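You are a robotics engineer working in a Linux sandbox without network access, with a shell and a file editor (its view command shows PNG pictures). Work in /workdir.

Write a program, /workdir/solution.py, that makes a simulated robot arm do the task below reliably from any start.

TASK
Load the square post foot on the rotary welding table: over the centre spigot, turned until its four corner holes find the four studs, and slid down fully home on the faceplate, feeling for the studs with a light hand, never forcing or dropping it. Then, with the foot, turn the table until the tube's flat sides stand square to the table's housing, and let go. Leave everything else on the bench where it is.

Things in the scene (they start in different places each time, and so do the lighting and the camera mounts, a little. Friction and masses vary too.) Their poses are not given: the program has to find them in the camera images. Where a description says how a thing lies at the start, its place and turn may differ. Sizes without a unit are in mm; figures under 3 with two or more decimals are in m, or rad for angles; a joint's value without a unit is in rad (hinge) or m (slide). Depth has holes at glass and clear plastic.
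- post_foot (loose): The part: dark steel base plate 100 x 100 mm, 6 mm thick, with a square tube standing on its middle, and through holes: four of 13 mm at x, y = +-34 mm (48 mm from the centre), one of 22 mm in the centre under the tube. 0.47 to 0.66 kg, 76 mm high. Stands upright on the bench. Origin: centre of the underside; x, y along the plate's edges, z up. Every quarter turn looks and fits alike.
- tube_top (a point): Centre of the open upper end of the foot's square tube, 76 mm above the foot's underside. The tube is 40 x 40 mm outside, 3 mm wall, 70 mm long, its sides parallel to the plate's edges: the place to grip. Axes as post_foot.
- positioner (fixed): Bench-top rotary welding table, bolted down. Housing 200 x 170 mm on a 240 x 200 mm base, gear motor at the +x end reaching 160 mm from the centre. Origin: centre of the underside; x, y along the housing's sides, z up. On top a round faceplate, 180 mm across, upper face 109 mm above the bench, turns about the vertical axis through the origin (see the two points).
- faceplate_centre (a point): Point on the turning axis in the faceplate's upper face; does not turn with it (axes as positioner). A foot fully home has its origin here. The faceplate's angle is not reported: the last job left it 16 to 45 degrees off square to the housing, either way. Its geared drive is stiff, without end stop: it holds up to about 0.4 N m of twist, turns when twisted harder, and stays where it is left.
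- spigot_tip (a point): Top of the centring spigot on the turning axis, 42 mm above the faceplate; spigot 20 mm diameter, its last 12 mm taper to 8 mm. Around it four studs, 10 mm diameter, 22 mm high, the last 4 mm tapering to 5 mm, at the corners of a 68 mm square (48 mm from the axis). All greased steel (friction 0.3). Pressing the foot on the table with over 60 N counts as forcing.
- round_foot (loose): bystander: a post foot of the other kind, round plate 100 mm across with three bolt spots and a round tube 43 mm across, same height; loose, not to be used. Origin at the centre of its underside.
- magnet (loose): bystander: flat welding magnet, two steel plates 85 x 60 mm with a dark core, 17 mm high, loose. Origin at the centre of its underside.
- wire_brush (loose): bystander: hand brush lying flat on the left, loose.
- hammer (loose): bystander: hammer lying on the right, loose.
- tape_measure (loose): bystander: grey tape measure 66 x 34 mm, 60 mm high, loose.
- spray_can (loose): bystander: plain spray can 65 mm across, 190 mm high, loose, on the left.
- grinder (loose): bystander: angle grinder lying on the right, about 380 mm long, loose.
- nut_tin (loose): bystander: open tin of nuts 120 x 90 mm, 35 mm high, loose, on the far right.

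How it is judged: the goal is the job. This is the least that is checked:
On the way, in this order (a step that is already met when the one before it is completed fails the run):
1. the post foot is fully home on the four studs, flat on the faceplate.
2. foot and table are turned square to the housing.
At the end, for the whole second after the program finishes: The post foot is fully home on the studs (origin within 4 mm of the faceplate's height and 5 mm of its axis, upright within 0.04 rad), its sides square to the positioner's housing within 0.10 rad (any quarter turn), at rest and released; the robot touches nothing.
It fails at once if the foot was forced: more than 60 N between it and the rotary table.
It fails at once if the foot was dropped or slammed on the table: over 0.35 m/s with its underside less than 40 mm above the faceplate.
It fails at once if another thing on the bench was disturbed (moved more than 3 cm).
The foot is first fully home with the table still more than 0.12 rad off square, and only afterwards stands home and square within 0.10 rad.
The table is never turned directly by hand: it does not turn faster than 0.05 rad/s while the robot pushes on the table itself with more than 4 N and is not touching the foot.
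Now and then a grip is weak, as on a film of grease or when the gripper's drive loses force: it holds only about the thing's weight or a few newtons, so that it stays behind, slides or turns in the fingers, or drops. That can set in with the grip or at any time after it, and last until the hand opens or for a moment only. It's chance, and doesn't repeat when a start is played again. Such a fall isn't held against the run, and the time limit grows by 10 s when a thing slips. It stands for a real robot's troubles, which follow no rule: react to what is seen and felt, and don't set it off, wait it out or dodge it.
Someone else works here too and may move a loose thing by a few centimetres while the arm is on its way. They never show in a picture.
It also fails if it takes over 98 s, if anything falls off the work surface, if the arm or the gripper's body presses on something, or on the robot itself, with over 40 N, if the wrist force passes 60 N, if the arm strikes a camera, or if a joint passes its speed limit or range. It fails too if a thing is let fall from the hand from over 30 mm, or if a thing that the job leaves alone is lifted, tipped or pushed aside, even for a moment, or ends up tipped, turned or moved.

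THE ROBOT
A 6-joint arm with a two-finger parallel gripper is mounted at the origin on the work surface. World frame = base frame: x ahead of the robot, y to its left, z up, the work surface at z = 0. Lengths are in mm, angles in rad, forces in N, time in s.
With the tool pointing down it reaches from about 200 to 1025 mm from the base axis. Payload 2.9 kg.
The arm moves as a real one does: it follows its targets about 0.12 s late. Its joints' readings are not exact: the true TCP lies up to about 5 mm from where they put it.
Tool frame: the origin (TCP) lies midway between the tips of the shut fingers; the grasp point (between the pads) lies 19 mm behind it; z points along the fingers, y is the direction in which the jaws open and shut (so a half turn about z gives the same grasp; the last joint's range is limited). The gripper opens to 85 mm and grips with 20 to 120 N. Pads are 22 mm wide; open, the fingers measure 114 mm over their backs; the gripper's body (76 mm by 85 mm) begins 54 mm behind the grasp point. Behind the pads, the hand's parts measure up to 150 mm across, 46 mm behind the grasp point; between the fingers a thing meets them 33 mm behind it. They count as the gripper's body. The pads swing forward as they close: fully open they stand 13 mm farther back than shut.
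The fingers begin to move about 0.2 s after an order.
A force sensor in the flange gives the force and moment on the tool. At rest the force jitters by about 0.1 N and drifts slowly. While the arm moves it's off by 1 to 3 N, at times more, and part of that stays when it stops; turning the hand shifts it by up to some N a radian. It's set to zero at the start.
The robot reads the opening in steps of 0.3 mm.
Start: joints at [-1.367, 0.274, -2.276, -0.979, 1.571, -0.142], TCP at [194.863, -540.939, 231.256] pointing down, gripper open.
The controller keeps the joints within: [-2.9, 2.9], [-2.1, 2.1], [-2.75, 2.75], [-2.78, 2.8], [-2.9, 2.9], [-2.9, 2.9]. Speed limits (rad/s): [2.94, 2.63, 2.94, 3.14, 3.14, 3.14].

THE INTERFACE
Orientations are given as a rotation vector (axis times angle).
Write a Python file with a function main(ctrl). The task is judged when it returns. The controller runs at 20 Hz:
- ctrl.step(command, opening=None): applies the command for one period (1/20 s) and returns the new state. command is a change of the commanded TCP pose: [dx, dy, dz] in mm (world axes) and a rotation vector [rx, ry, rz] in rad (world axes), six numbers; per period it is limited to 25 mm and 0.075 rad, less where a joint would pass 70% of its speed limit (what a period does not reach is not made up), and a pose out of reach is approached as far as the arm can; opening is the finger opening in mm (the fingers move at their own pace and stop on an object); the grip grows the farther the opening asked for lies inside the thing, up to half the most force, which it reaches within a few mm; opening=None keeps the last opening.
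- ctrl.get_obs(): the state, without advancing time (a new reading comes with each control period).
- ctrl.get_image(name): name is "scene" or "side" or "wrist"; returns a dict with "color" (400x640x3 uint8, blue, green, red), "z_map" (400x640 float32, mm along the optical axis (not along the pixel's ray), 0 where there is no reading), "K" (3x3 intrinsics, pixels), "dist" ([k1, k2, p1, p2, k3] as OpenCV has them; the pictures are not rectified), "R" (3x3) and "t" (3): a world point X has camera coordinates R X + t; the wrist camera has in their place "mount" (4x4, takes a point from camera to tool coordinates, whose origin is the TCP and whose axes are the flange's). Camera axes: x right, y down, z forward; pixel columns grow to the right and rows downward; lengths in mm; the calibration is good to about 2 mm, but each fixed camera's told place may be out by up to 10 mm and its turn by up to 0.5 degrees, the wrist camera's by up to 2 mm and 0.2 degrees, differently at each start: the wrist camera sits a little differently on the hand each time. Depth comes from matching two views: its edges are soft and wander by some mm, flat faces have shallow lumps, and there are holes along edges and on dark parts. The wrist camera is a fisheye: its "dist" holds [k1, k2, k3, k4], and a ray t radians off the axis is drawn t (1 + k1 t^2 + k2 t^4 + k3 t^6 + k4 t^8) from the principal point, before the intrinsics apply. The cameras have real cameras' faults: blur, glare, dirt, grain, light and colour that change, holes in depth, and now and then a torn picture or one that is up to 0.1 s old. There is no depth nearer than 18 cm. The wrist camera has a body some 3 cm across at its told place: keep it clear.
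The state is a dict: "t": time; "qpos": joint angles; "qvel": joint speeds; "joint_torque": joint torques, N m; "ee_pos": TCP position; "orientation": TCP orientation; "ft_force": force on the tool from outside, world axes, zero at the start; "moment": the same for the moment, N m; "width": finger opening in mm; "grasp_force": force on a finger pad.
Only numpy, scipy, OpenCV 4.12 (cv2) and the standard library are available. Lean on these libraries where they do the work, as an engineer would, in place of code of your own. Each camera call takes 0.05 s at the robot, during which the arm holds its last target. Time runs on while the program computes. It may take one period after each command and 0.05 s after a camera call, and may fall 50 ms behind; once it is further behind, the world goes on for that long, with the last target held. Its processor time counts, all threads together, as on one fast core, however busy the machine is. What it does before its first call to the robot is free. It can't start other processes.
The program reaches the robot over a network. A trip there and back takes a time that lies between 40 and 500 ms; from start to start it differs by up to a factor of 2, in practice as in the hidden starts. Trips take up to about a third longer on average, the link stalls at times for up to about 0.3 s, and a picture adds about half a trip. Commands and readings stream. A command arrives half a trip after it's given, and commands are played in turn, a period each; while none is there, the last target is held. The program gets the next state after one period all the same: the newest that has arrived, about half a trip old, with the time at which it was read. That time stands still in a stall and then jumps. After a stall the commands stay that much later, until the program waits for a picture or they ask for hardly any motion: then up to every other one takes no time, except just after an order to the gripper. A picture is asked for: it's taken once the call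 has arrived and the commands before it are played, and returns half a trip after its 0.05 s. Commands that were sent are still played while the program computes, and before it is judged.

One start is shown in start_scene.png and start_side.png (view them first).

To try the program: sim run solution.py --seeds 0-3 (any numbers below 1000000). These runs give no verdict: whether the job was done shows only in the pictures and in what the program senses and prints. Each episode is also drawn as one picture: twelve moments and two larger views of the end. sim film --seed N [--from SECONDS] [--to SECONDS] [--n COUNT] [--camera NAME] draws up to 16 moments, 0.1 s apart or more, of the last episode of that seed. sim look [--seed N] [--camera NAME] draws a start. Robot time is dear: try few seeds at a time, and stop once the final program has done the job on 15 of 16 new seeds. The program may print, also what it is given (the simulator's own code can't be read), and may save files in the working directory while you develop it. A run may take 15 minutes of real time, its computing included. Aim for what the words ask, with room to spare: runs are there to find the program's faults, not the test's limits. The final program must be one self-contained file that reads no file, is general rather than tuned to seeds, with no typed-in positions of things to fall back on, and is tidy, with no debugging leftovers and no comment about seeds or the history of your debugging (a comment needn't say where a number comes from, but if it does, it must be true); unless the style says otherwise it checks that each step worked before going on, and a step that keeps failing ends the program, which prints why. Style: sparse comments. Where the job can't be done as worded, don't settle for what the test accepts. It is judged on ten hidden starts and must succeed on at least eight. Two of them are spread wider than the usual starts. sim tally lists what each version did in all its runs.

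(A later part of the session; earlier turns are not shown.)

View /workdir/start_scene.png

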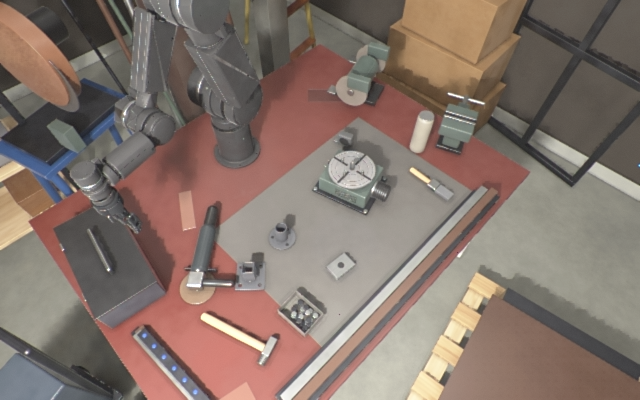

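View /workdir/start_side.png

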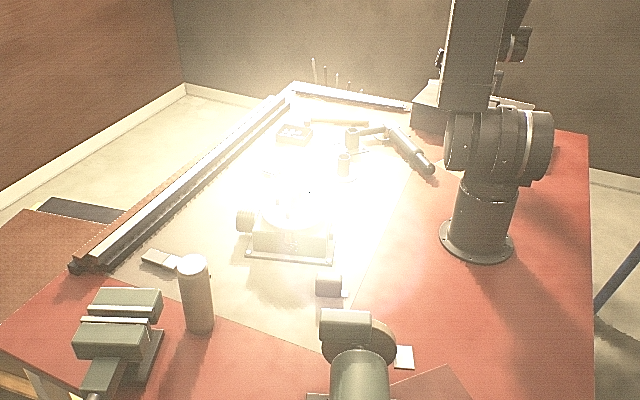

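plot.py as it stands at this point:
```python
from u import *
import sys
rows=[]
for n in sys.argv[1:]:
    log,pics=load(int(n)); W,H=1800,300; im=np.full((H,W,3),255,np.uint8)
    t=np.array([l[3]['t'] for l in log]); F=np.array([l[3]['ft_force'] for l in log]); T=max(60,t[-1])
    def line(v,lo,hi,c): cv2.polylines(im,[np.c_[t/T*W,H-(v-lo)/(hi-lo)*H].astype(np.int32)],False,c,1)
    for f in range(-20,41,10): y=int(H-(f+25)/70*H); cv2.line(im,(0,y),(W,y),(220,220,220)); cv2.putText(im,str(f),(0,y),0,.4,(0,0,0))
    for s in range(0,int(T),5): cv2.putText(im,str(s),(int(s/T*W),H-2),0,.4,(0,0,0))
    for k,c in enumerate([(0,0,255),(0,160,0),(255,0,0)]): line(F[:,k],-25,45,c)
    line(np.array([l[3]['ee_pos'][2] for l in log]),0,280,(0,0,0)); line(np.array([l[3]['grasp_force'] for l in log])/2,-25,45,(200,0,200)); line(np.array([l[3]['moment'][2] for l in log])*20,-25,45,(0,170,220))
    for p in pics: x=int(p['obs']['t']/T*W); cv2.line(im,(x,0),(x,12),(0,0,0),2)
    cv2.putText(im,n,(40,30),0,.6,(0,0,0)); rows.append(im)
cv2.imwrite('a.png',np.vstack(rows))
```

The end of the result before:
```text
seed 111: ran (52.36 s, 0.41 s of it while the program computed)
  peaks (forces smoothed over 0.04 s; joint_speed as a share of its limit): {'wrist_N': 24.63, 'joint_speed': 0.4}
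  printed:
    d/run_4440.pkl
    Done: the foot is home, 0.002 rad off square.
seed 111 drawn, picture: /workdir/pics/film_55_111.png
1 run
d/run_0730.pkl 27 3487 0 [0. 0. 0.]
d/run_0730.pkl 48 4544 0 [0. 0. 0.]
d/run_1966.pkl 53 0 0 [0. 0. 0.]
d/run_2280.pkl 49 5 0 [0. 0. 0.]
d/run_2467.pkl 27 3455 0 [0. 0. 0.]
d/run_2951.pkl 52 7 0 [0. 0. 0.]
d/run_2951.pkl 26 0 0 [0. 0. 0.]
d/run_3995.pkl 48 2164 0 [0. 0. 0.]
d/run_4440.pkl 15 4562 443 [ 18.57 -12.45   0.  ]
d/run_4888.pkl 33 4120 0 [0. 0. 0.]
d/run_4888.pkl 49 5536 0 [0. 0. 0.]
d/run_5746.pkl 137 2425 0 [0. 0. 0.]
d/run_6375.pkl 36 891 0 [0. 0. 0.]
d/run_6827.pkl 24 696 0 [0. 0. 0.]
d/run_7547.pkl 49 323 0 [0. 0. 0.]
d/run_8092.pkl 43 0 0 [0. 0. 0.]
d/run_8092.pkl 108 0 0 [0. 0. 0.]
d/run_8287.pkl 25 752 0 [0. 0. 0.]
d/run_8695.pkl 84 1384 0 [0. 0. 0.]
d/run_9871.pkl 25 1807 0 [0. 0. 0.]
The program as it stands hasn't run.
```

```bash
cd /workdir; sim tally | tail -3; python3 plot.py 4440; sim film --seed 111 --from 15 --to 19.5 --n 8 --camera wrist
```

View /workdir/a.png

```text
version 11, solution.py: 16 runs, on seeds 100-115; peak wrist force 31 N, highest fall 1 mm, largest shift of a thing to be left alone 4 mm
version 12, dev.py: 1 runs, on seeds 111; peak wrist force 25 N, highest fall 0 mm, largest shift of a thing to be left alone 0 mm
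The program as it stands hasn't run.
picture: /workdir/pics/part_4_111.png
```

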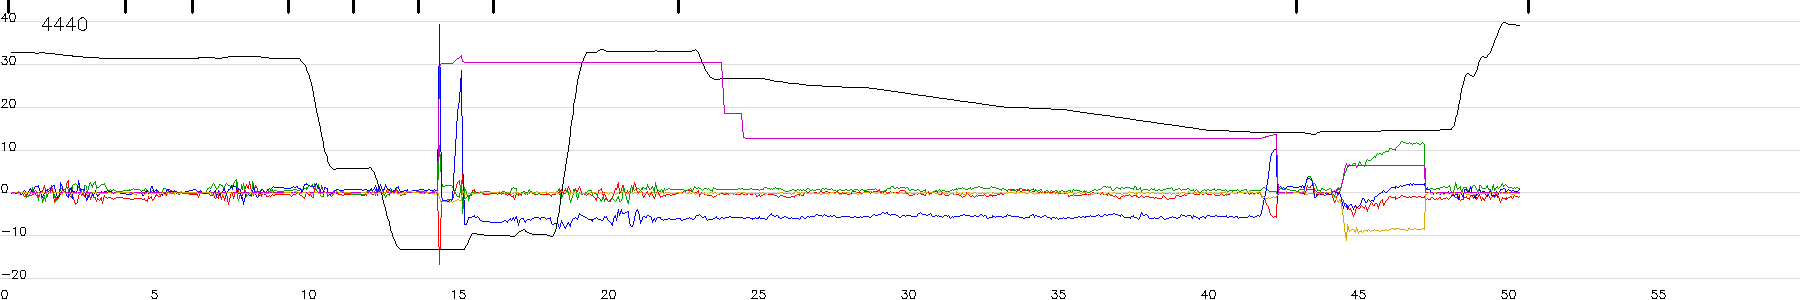

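```bash
cd /workdir; awk 'length>120{print "long "FNR}' solution.py; sim run solution.py --seeds 200-207 | grep -v -e drawn -e printed;  sim run solution.py --seeds 208-215 | grep -v -e drawn -e printed; python3 -c "
import cv2,glob,numpy as np
ims=[]
for s in range(200,216):
    f=sorted(glob.glob('pics/film_*_%d.png'%s))[-1]; im=cv2.imread(f)[675:,:600][60:360,130:470].copy(); cv2.putText(im,str(s),(5,20),0,.7,(0,255,255),2); ims.append(im)
cv2.imwrite('a.png',np.vstack([np.hstack(ims[i:i+4]) for i in range(0,16,4)]))"; sim tally | tail -2
```

View /workdir/a.png

```text
seed 200: ran (54.89 s, 0.33 s of it while the program computed)
  peaks (forces smoothed over 0.04 s; joint_speed as a share of its limit): {'wrist_N': 20.09, 'joint_speed': 0.28}
    Done: the foot is home, 0.005 rad off square.
seed 201: ran (54.5 s, 0.52 s of it while the program computed)
  peaks (forces smoothed over 0.04 s; joint_speed as a share of its limit): {'wrist_N': 20.32, 'joint_speed': 0.4}
    Done: the foot is home, 0.007 rad off square.
seed 202: ran (51.98 s, 0.68 s of it while the program computed)
  peaks (forces smoothed over 0.04 s; joint_speed as a share of its limit): {'wrist_N': 10.42, 'joint_speed': 0.38}
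    Done: the foot is home, 0.003 rad off square.
seed 203: ran (52.92 s, 0.57 s of it while the program computed)
  peaks (forces smoothed over 0.04 s; joint_speed as a share of its limit): {'wrist_N': 15.29, 'joint_speed': 0.25}; upsets: ['post_foot was moved 23 mm at 10.5 s']
    Done: the foot is home, 0.001 rad off square.
seed 204: ran (48.28 s, 0.42 s of it while the program computed)
  peaks (forces smoothed over 0.04 s; joint_speed as a share of its limit): {'wrist_N': 13.07, 'joint_speed': 0.26}
    Done: the foot is home, 0.004 rad off square.
seed 205: ran (54.75 s, 0.59 s of it while the program computed)
  peaks (forces smoothed over 0.04 s; joint_speed as a share of its limit): {'wrist_N': 10.39, 'joint_speed': 0.33}; upsets: ['post_foot was moved 21 mm at 12.2 s']
    Done: the foot is home, 0.003 rad off square.
seed 206: ran (51.58 s, 0.51 s of it while the program computed)
  peaks (forces smoothed over 0.04 s; joint_speed as a share of its limit): {'wrist_N': 13.11, 'joint_speed': 0.39}; upsets: ['post_foot was moved 22 mm at 11.8 s']
    Done: the foot is home, 0.006 rad off square.
seed 207: ran (52.43 s, 0.7 s of it while the program computed)
  peaks (forces smoothed over 0.04 s; joint_speed as a share of its limit): {'wrist_N': 23.62, 'joint_speed': 0.29}; upsets: ['post_foot was moved 16 mm at 2.0 s']
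    Done: the foot is home, 0.005 rad off square.
8 run
seed 208: ran (67.09 s, 0.78 s of it while the program computed)
  peaks (forces smoothed over 0.04 s; joint_speed as a share of its limit): {'wrist_N': 20.1, 'joint_speed': 0.35}
    At 18 s: the foot slides in the fingers.
    Done: the foot is home, 0.003 rad off square.
seed 209: ran (50.26 s, 0.66 s of it while the program computed)
  peaks (forces smoothed over 0.04 s; joint_speed as a share of its limit): {'wrist_N': 17.96, 'joint_speed': 0.3}
    Done: the foot is home, 0.004 rad off square.
seed 210: ran (67.51 s, 0.71 s of it while the program computed)
  peaks (forces smoothed over 0.04 s; joint_speed as a share of its limit): {'wrist_N': 20.72, 'joint_speed': 0.31}; upsets: ['post_foot was moved 23 mm at 12.3 s']
    At 19 s: the foot slides in the fingers.
    Done: the foot is home, 0.012 rad off square.
seed 211: ran (71.34 s, 1.38 s of it while the program computed)
  peaks (forces smoothed over 0.04 s; joint_speed as a share of its limit): {'wrist_N': 14.26, 'joint_speed': 0.27}; upsets: ['post_foot was moved 22 mm at 13.8 s']
    At 24 s: the foot has slipped out of the fingers.
    Done: the foot is home, 0.008 rad off square.
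seed 212: ran (62.24 s, 0.51 s of it while the program computed)
  peaks (forces smoothed over 0.04 s; joint_speed as a share of its limit): {'wrist_N': 19.72, 'joint_speed': 0.4}
    Done: the foot is home, 0.005 rad off square.
seed 213: ran (51.37 s, 0.38 s of it while the program computed)
  peaks (forces smoothed over 0.04 s; joint_speed as a share of its limit): {'wrist_N': 13.09, 'joint_speed': 0.27}
    Done: the foot is home, 0.006 rad off square.
seed 214: ran (49.96 s, 0.39 s of it while the program computed)
  peaks (forces smoothed over 0.04 s; joint_speed as a share of its limit): {'wrist_N': 19.68, 'joint_speed': 0.4}; upsets: ['post_foot was moved 24 mm at 2.3 s']
    Done: the foot is home, 0.003 rad off square.
seed 215: ran (65.62 s, 0.55 s of it while the program computed)
  peaks (forces smoothed over 0.04 s; joint_speed as a share of its limit): {'wrist_N': 14.85, 'joint_speed': 0.4}; upsets: ['post_foot was moved 25 mm at 2.5 s']
    Done: the foot is home, 0.000 rad off square.
8 run
version 12, dev.py: 1 runs, on seeds 111; peak wrist force 25 N, highest fall 0 mm, largest shift of a thing to be left alone 0 mm
version 13, solution.py as it stands: 16 runs, on seeds 200-215; peak wrist force 24 N, highest fall 126 mm, largest shift of a thing to be left alone 1 mm
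```

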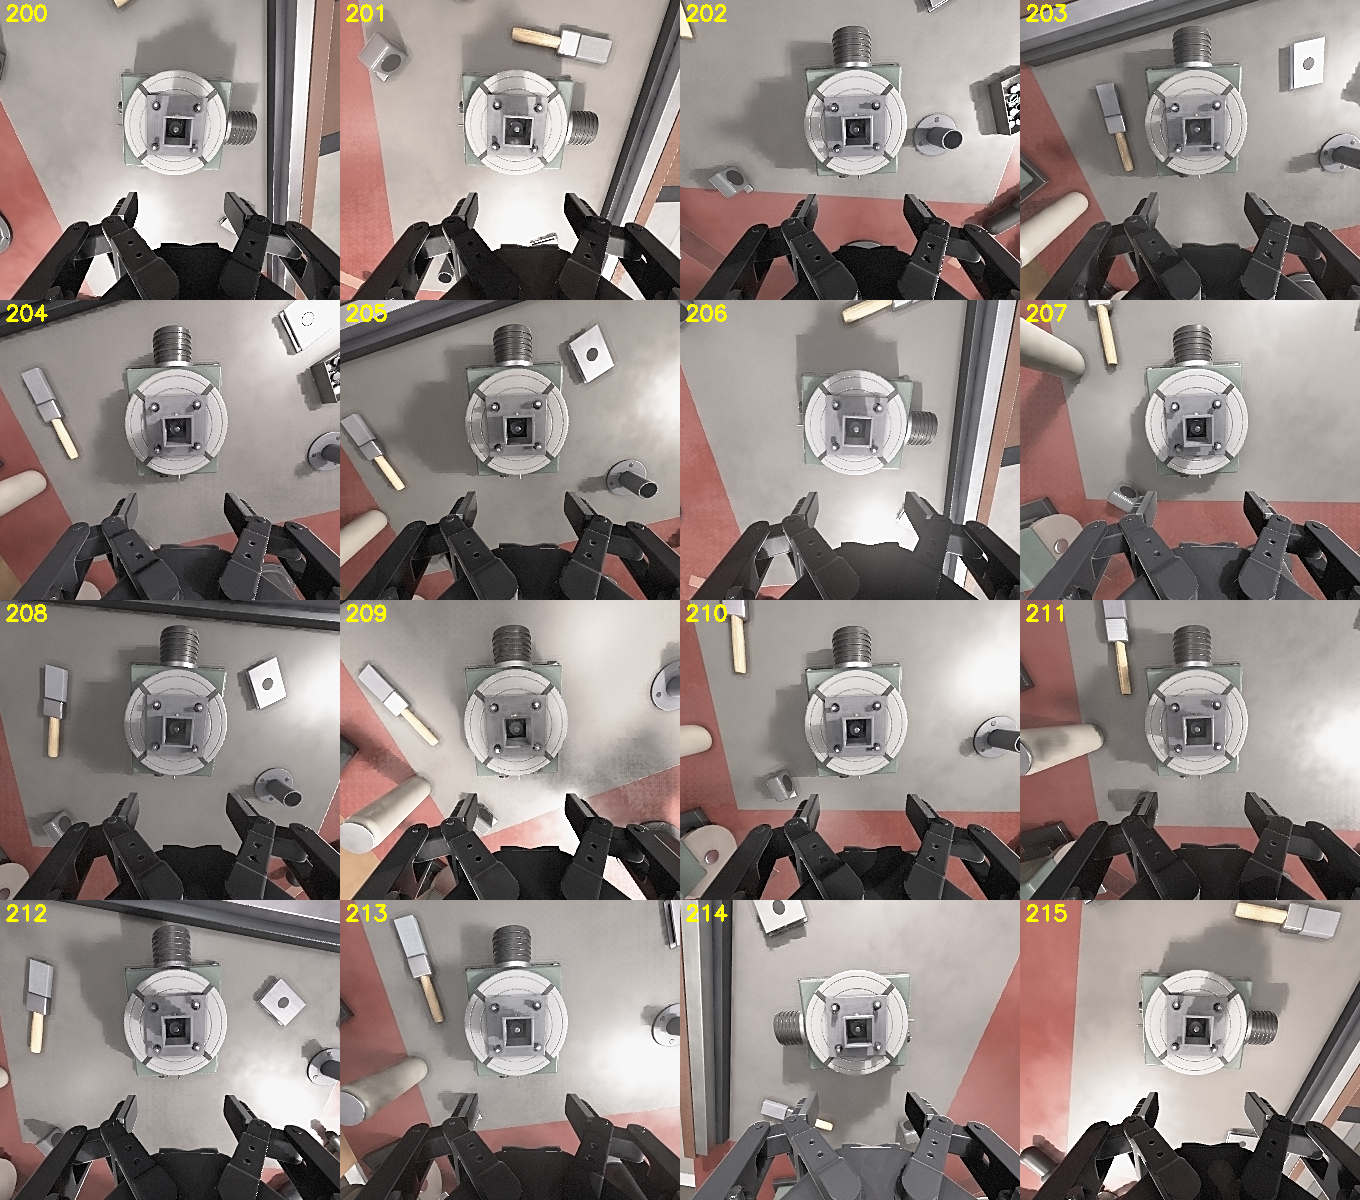

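```bash
cd /workdir; sim film --seed 211 --from 19.5 --to 24 --n 16 --camera wrist; cp $(ls -t pics/part* | head -1) b.png; cat > df.py <<'E'
import subprocess,cv2,numpy as np
ims=[]
for s in range(200,216):
    o=subprocess.run(f'sim film --seed {s} --from 0 --to 48 --n 2 --camera scene',shell=True,capture_output=True,text=True).stdout.split()[-1]
    im=cv2.imread(o); d=np.clip(cv2.absdiff(im[:,:600],im[:,600:])[110:430,120:480]*4.,0,255).astype(np.uint8); cv2.putText(d,str(s),(5,20),0,.7,(0,255,255),2); ims.append(d)
cv2.imwrite('a.png',np.vstack([np.hstack(ims[i:i+4]) for i in range(0,16,4)]))
E
python3 df.py
```

View /workdir/b.png

View /workdir/a.png

```text
picture: /workdir/pics/part_5_211.png
```

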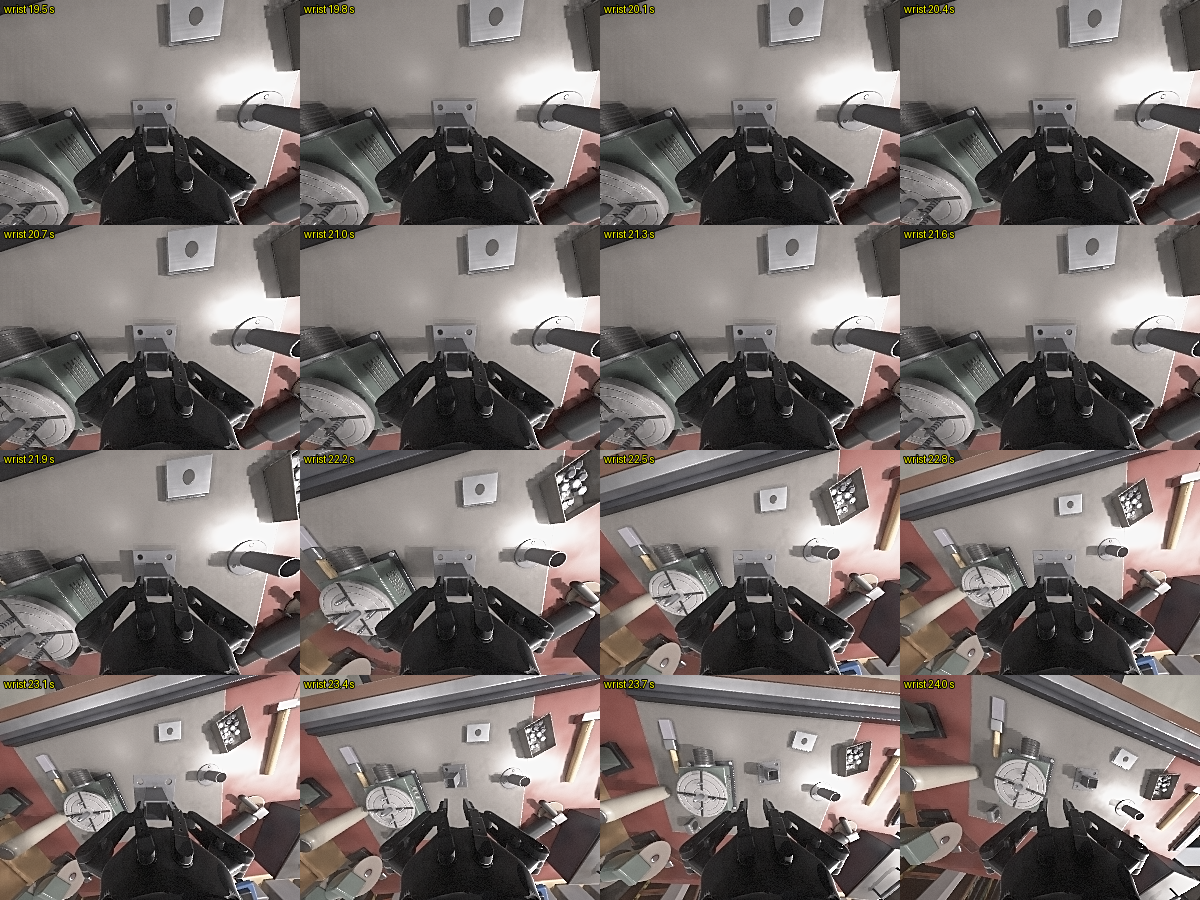

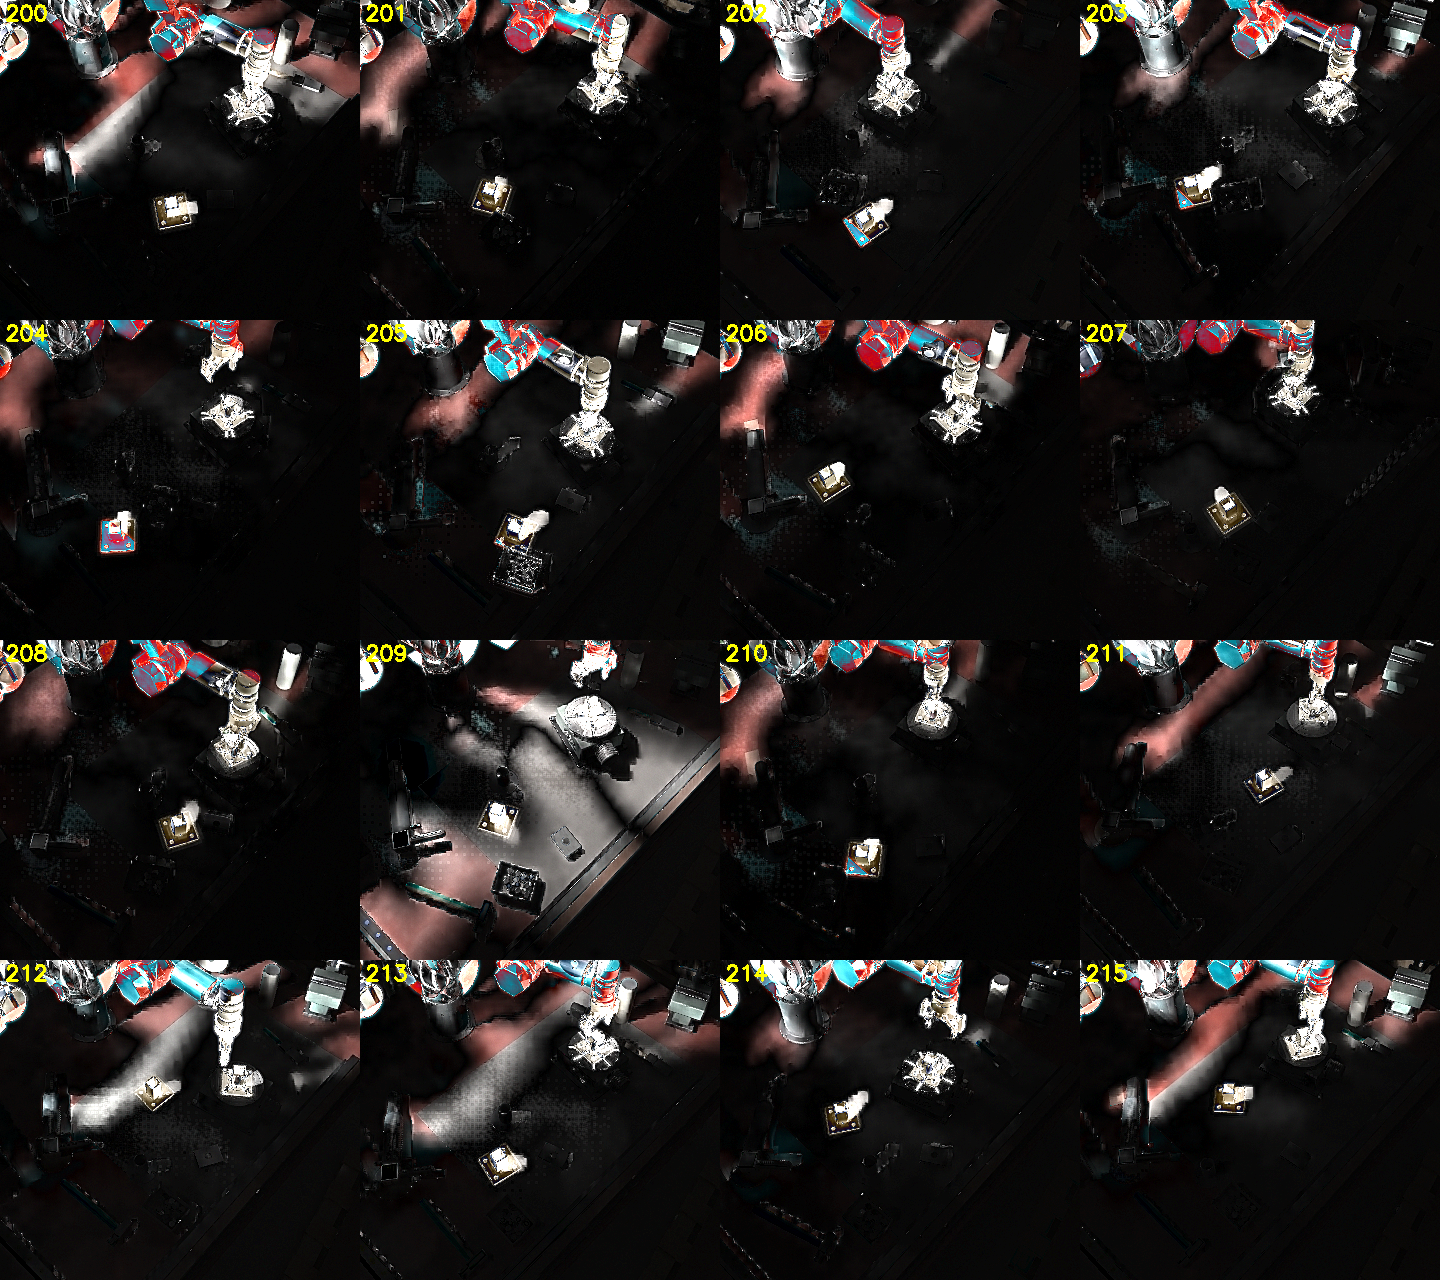

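```bash
cd /workdir; cat > df.py <<'E'
import subprocess,cv2,numpy as np
ims=[]
for a,b in ((11.5,13),(13,16.5),(16.5,18),(18,19.5),(19.5,21),(21,26)):
    o=subprocess.run(f'sim film --seed 205 --from {a} --to {b} --n 2 --camera scene',shell=True,capture_output=True,text=True).stdout.split()[-1]
    im=cv2.imread(o); c=np.s_[280:400,230:350]; x,y=im[:,:600][c],im[:,600:][c]
    d=cv2.resize(np.vstack([y,np.clip(cv2.absdiff(x,y)*5.,0,255).astype(np.uint8)]),None,fx=2.5,fy=2.5); cv2.putText(d,f'{a}-{b}',(5,20),0,.7,(0,255,255),2); ims.append(d)
cv2.imwrite('a.png',np.hstack(ims))
E
python3 df.py; sim film --seed 205 --from 11.5 --to 22 --n 16 --camera wrist; cp $(ls -t pics/part* | head -1) b.png
```

View /workdir/a.png

View /workdir/b.png

```text
picture: /workdir/pics/part_28_205.png
```

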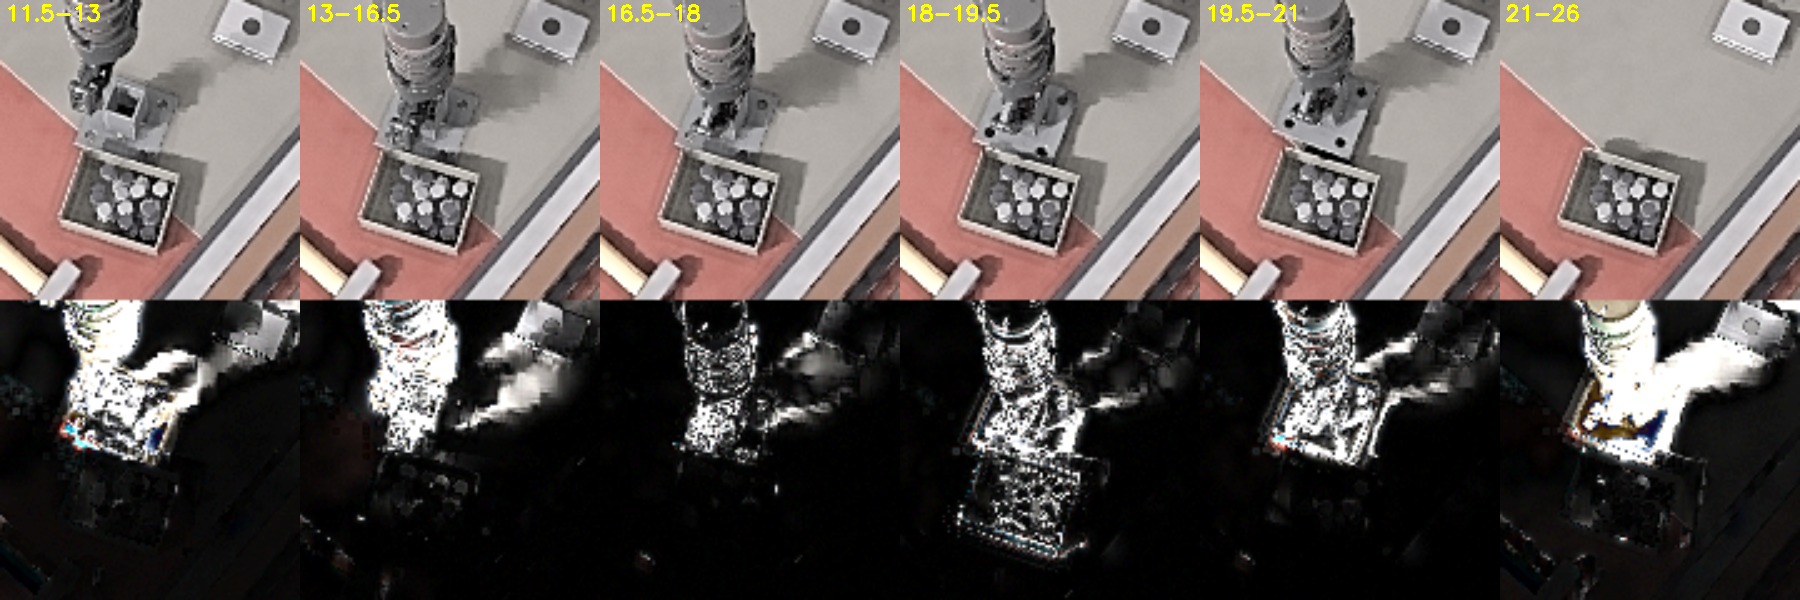

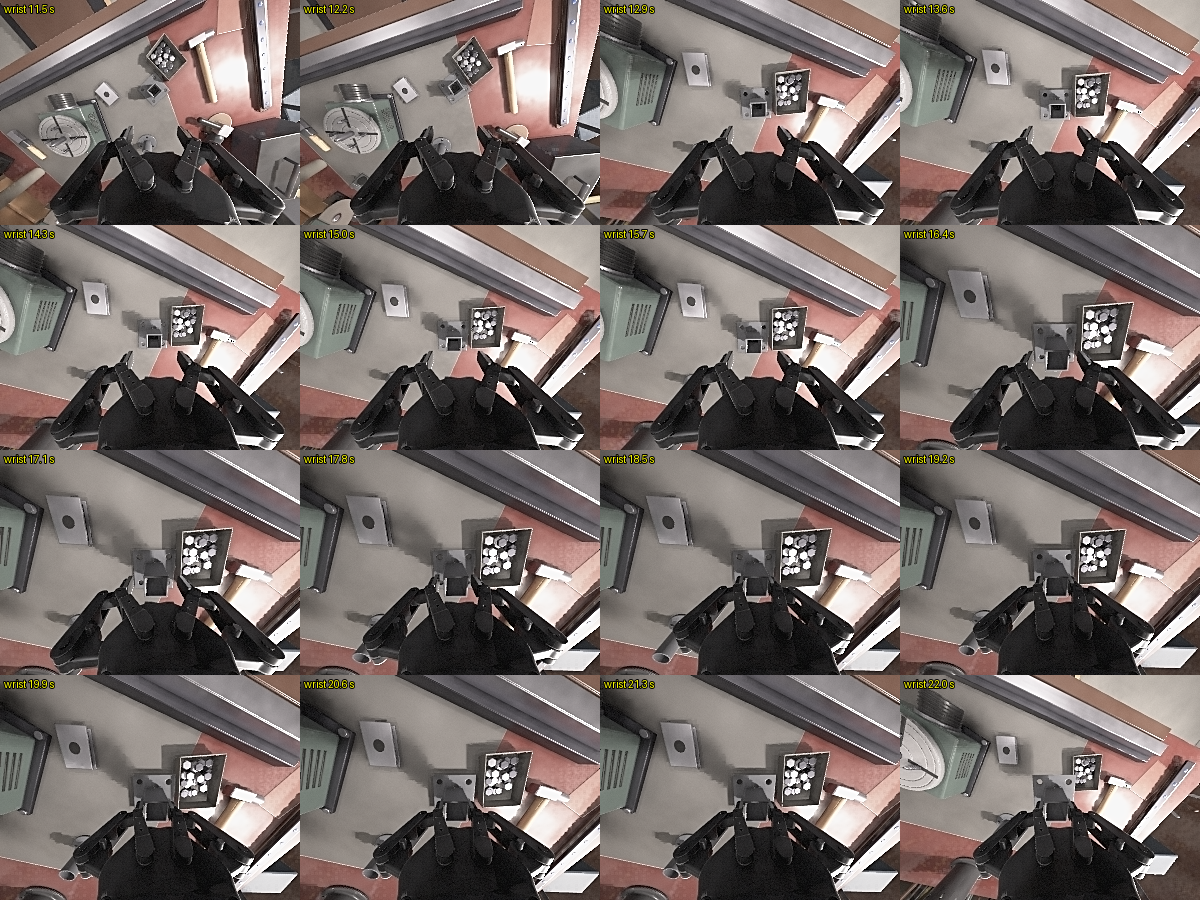

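```bash
cd /workdir; rm -rf d __pycache__ a.png b.png modes.json; ls *.py | grep -v '^solution.py$' | xargs rm; grep -n -i -e seed -e debug -e 'open(' solution.py; wc -l solution.py; sim tally | tail -1; ls
```

```text
847 solution.py
version 13, solution.py as it stands: 16 runs, on seeds 200-215; peak wrist force 24 N, highest fall 126 mm, largest shift of a thing to be left alone 1 mm
pics
solution.py
start_scene.png
start_side.png
```

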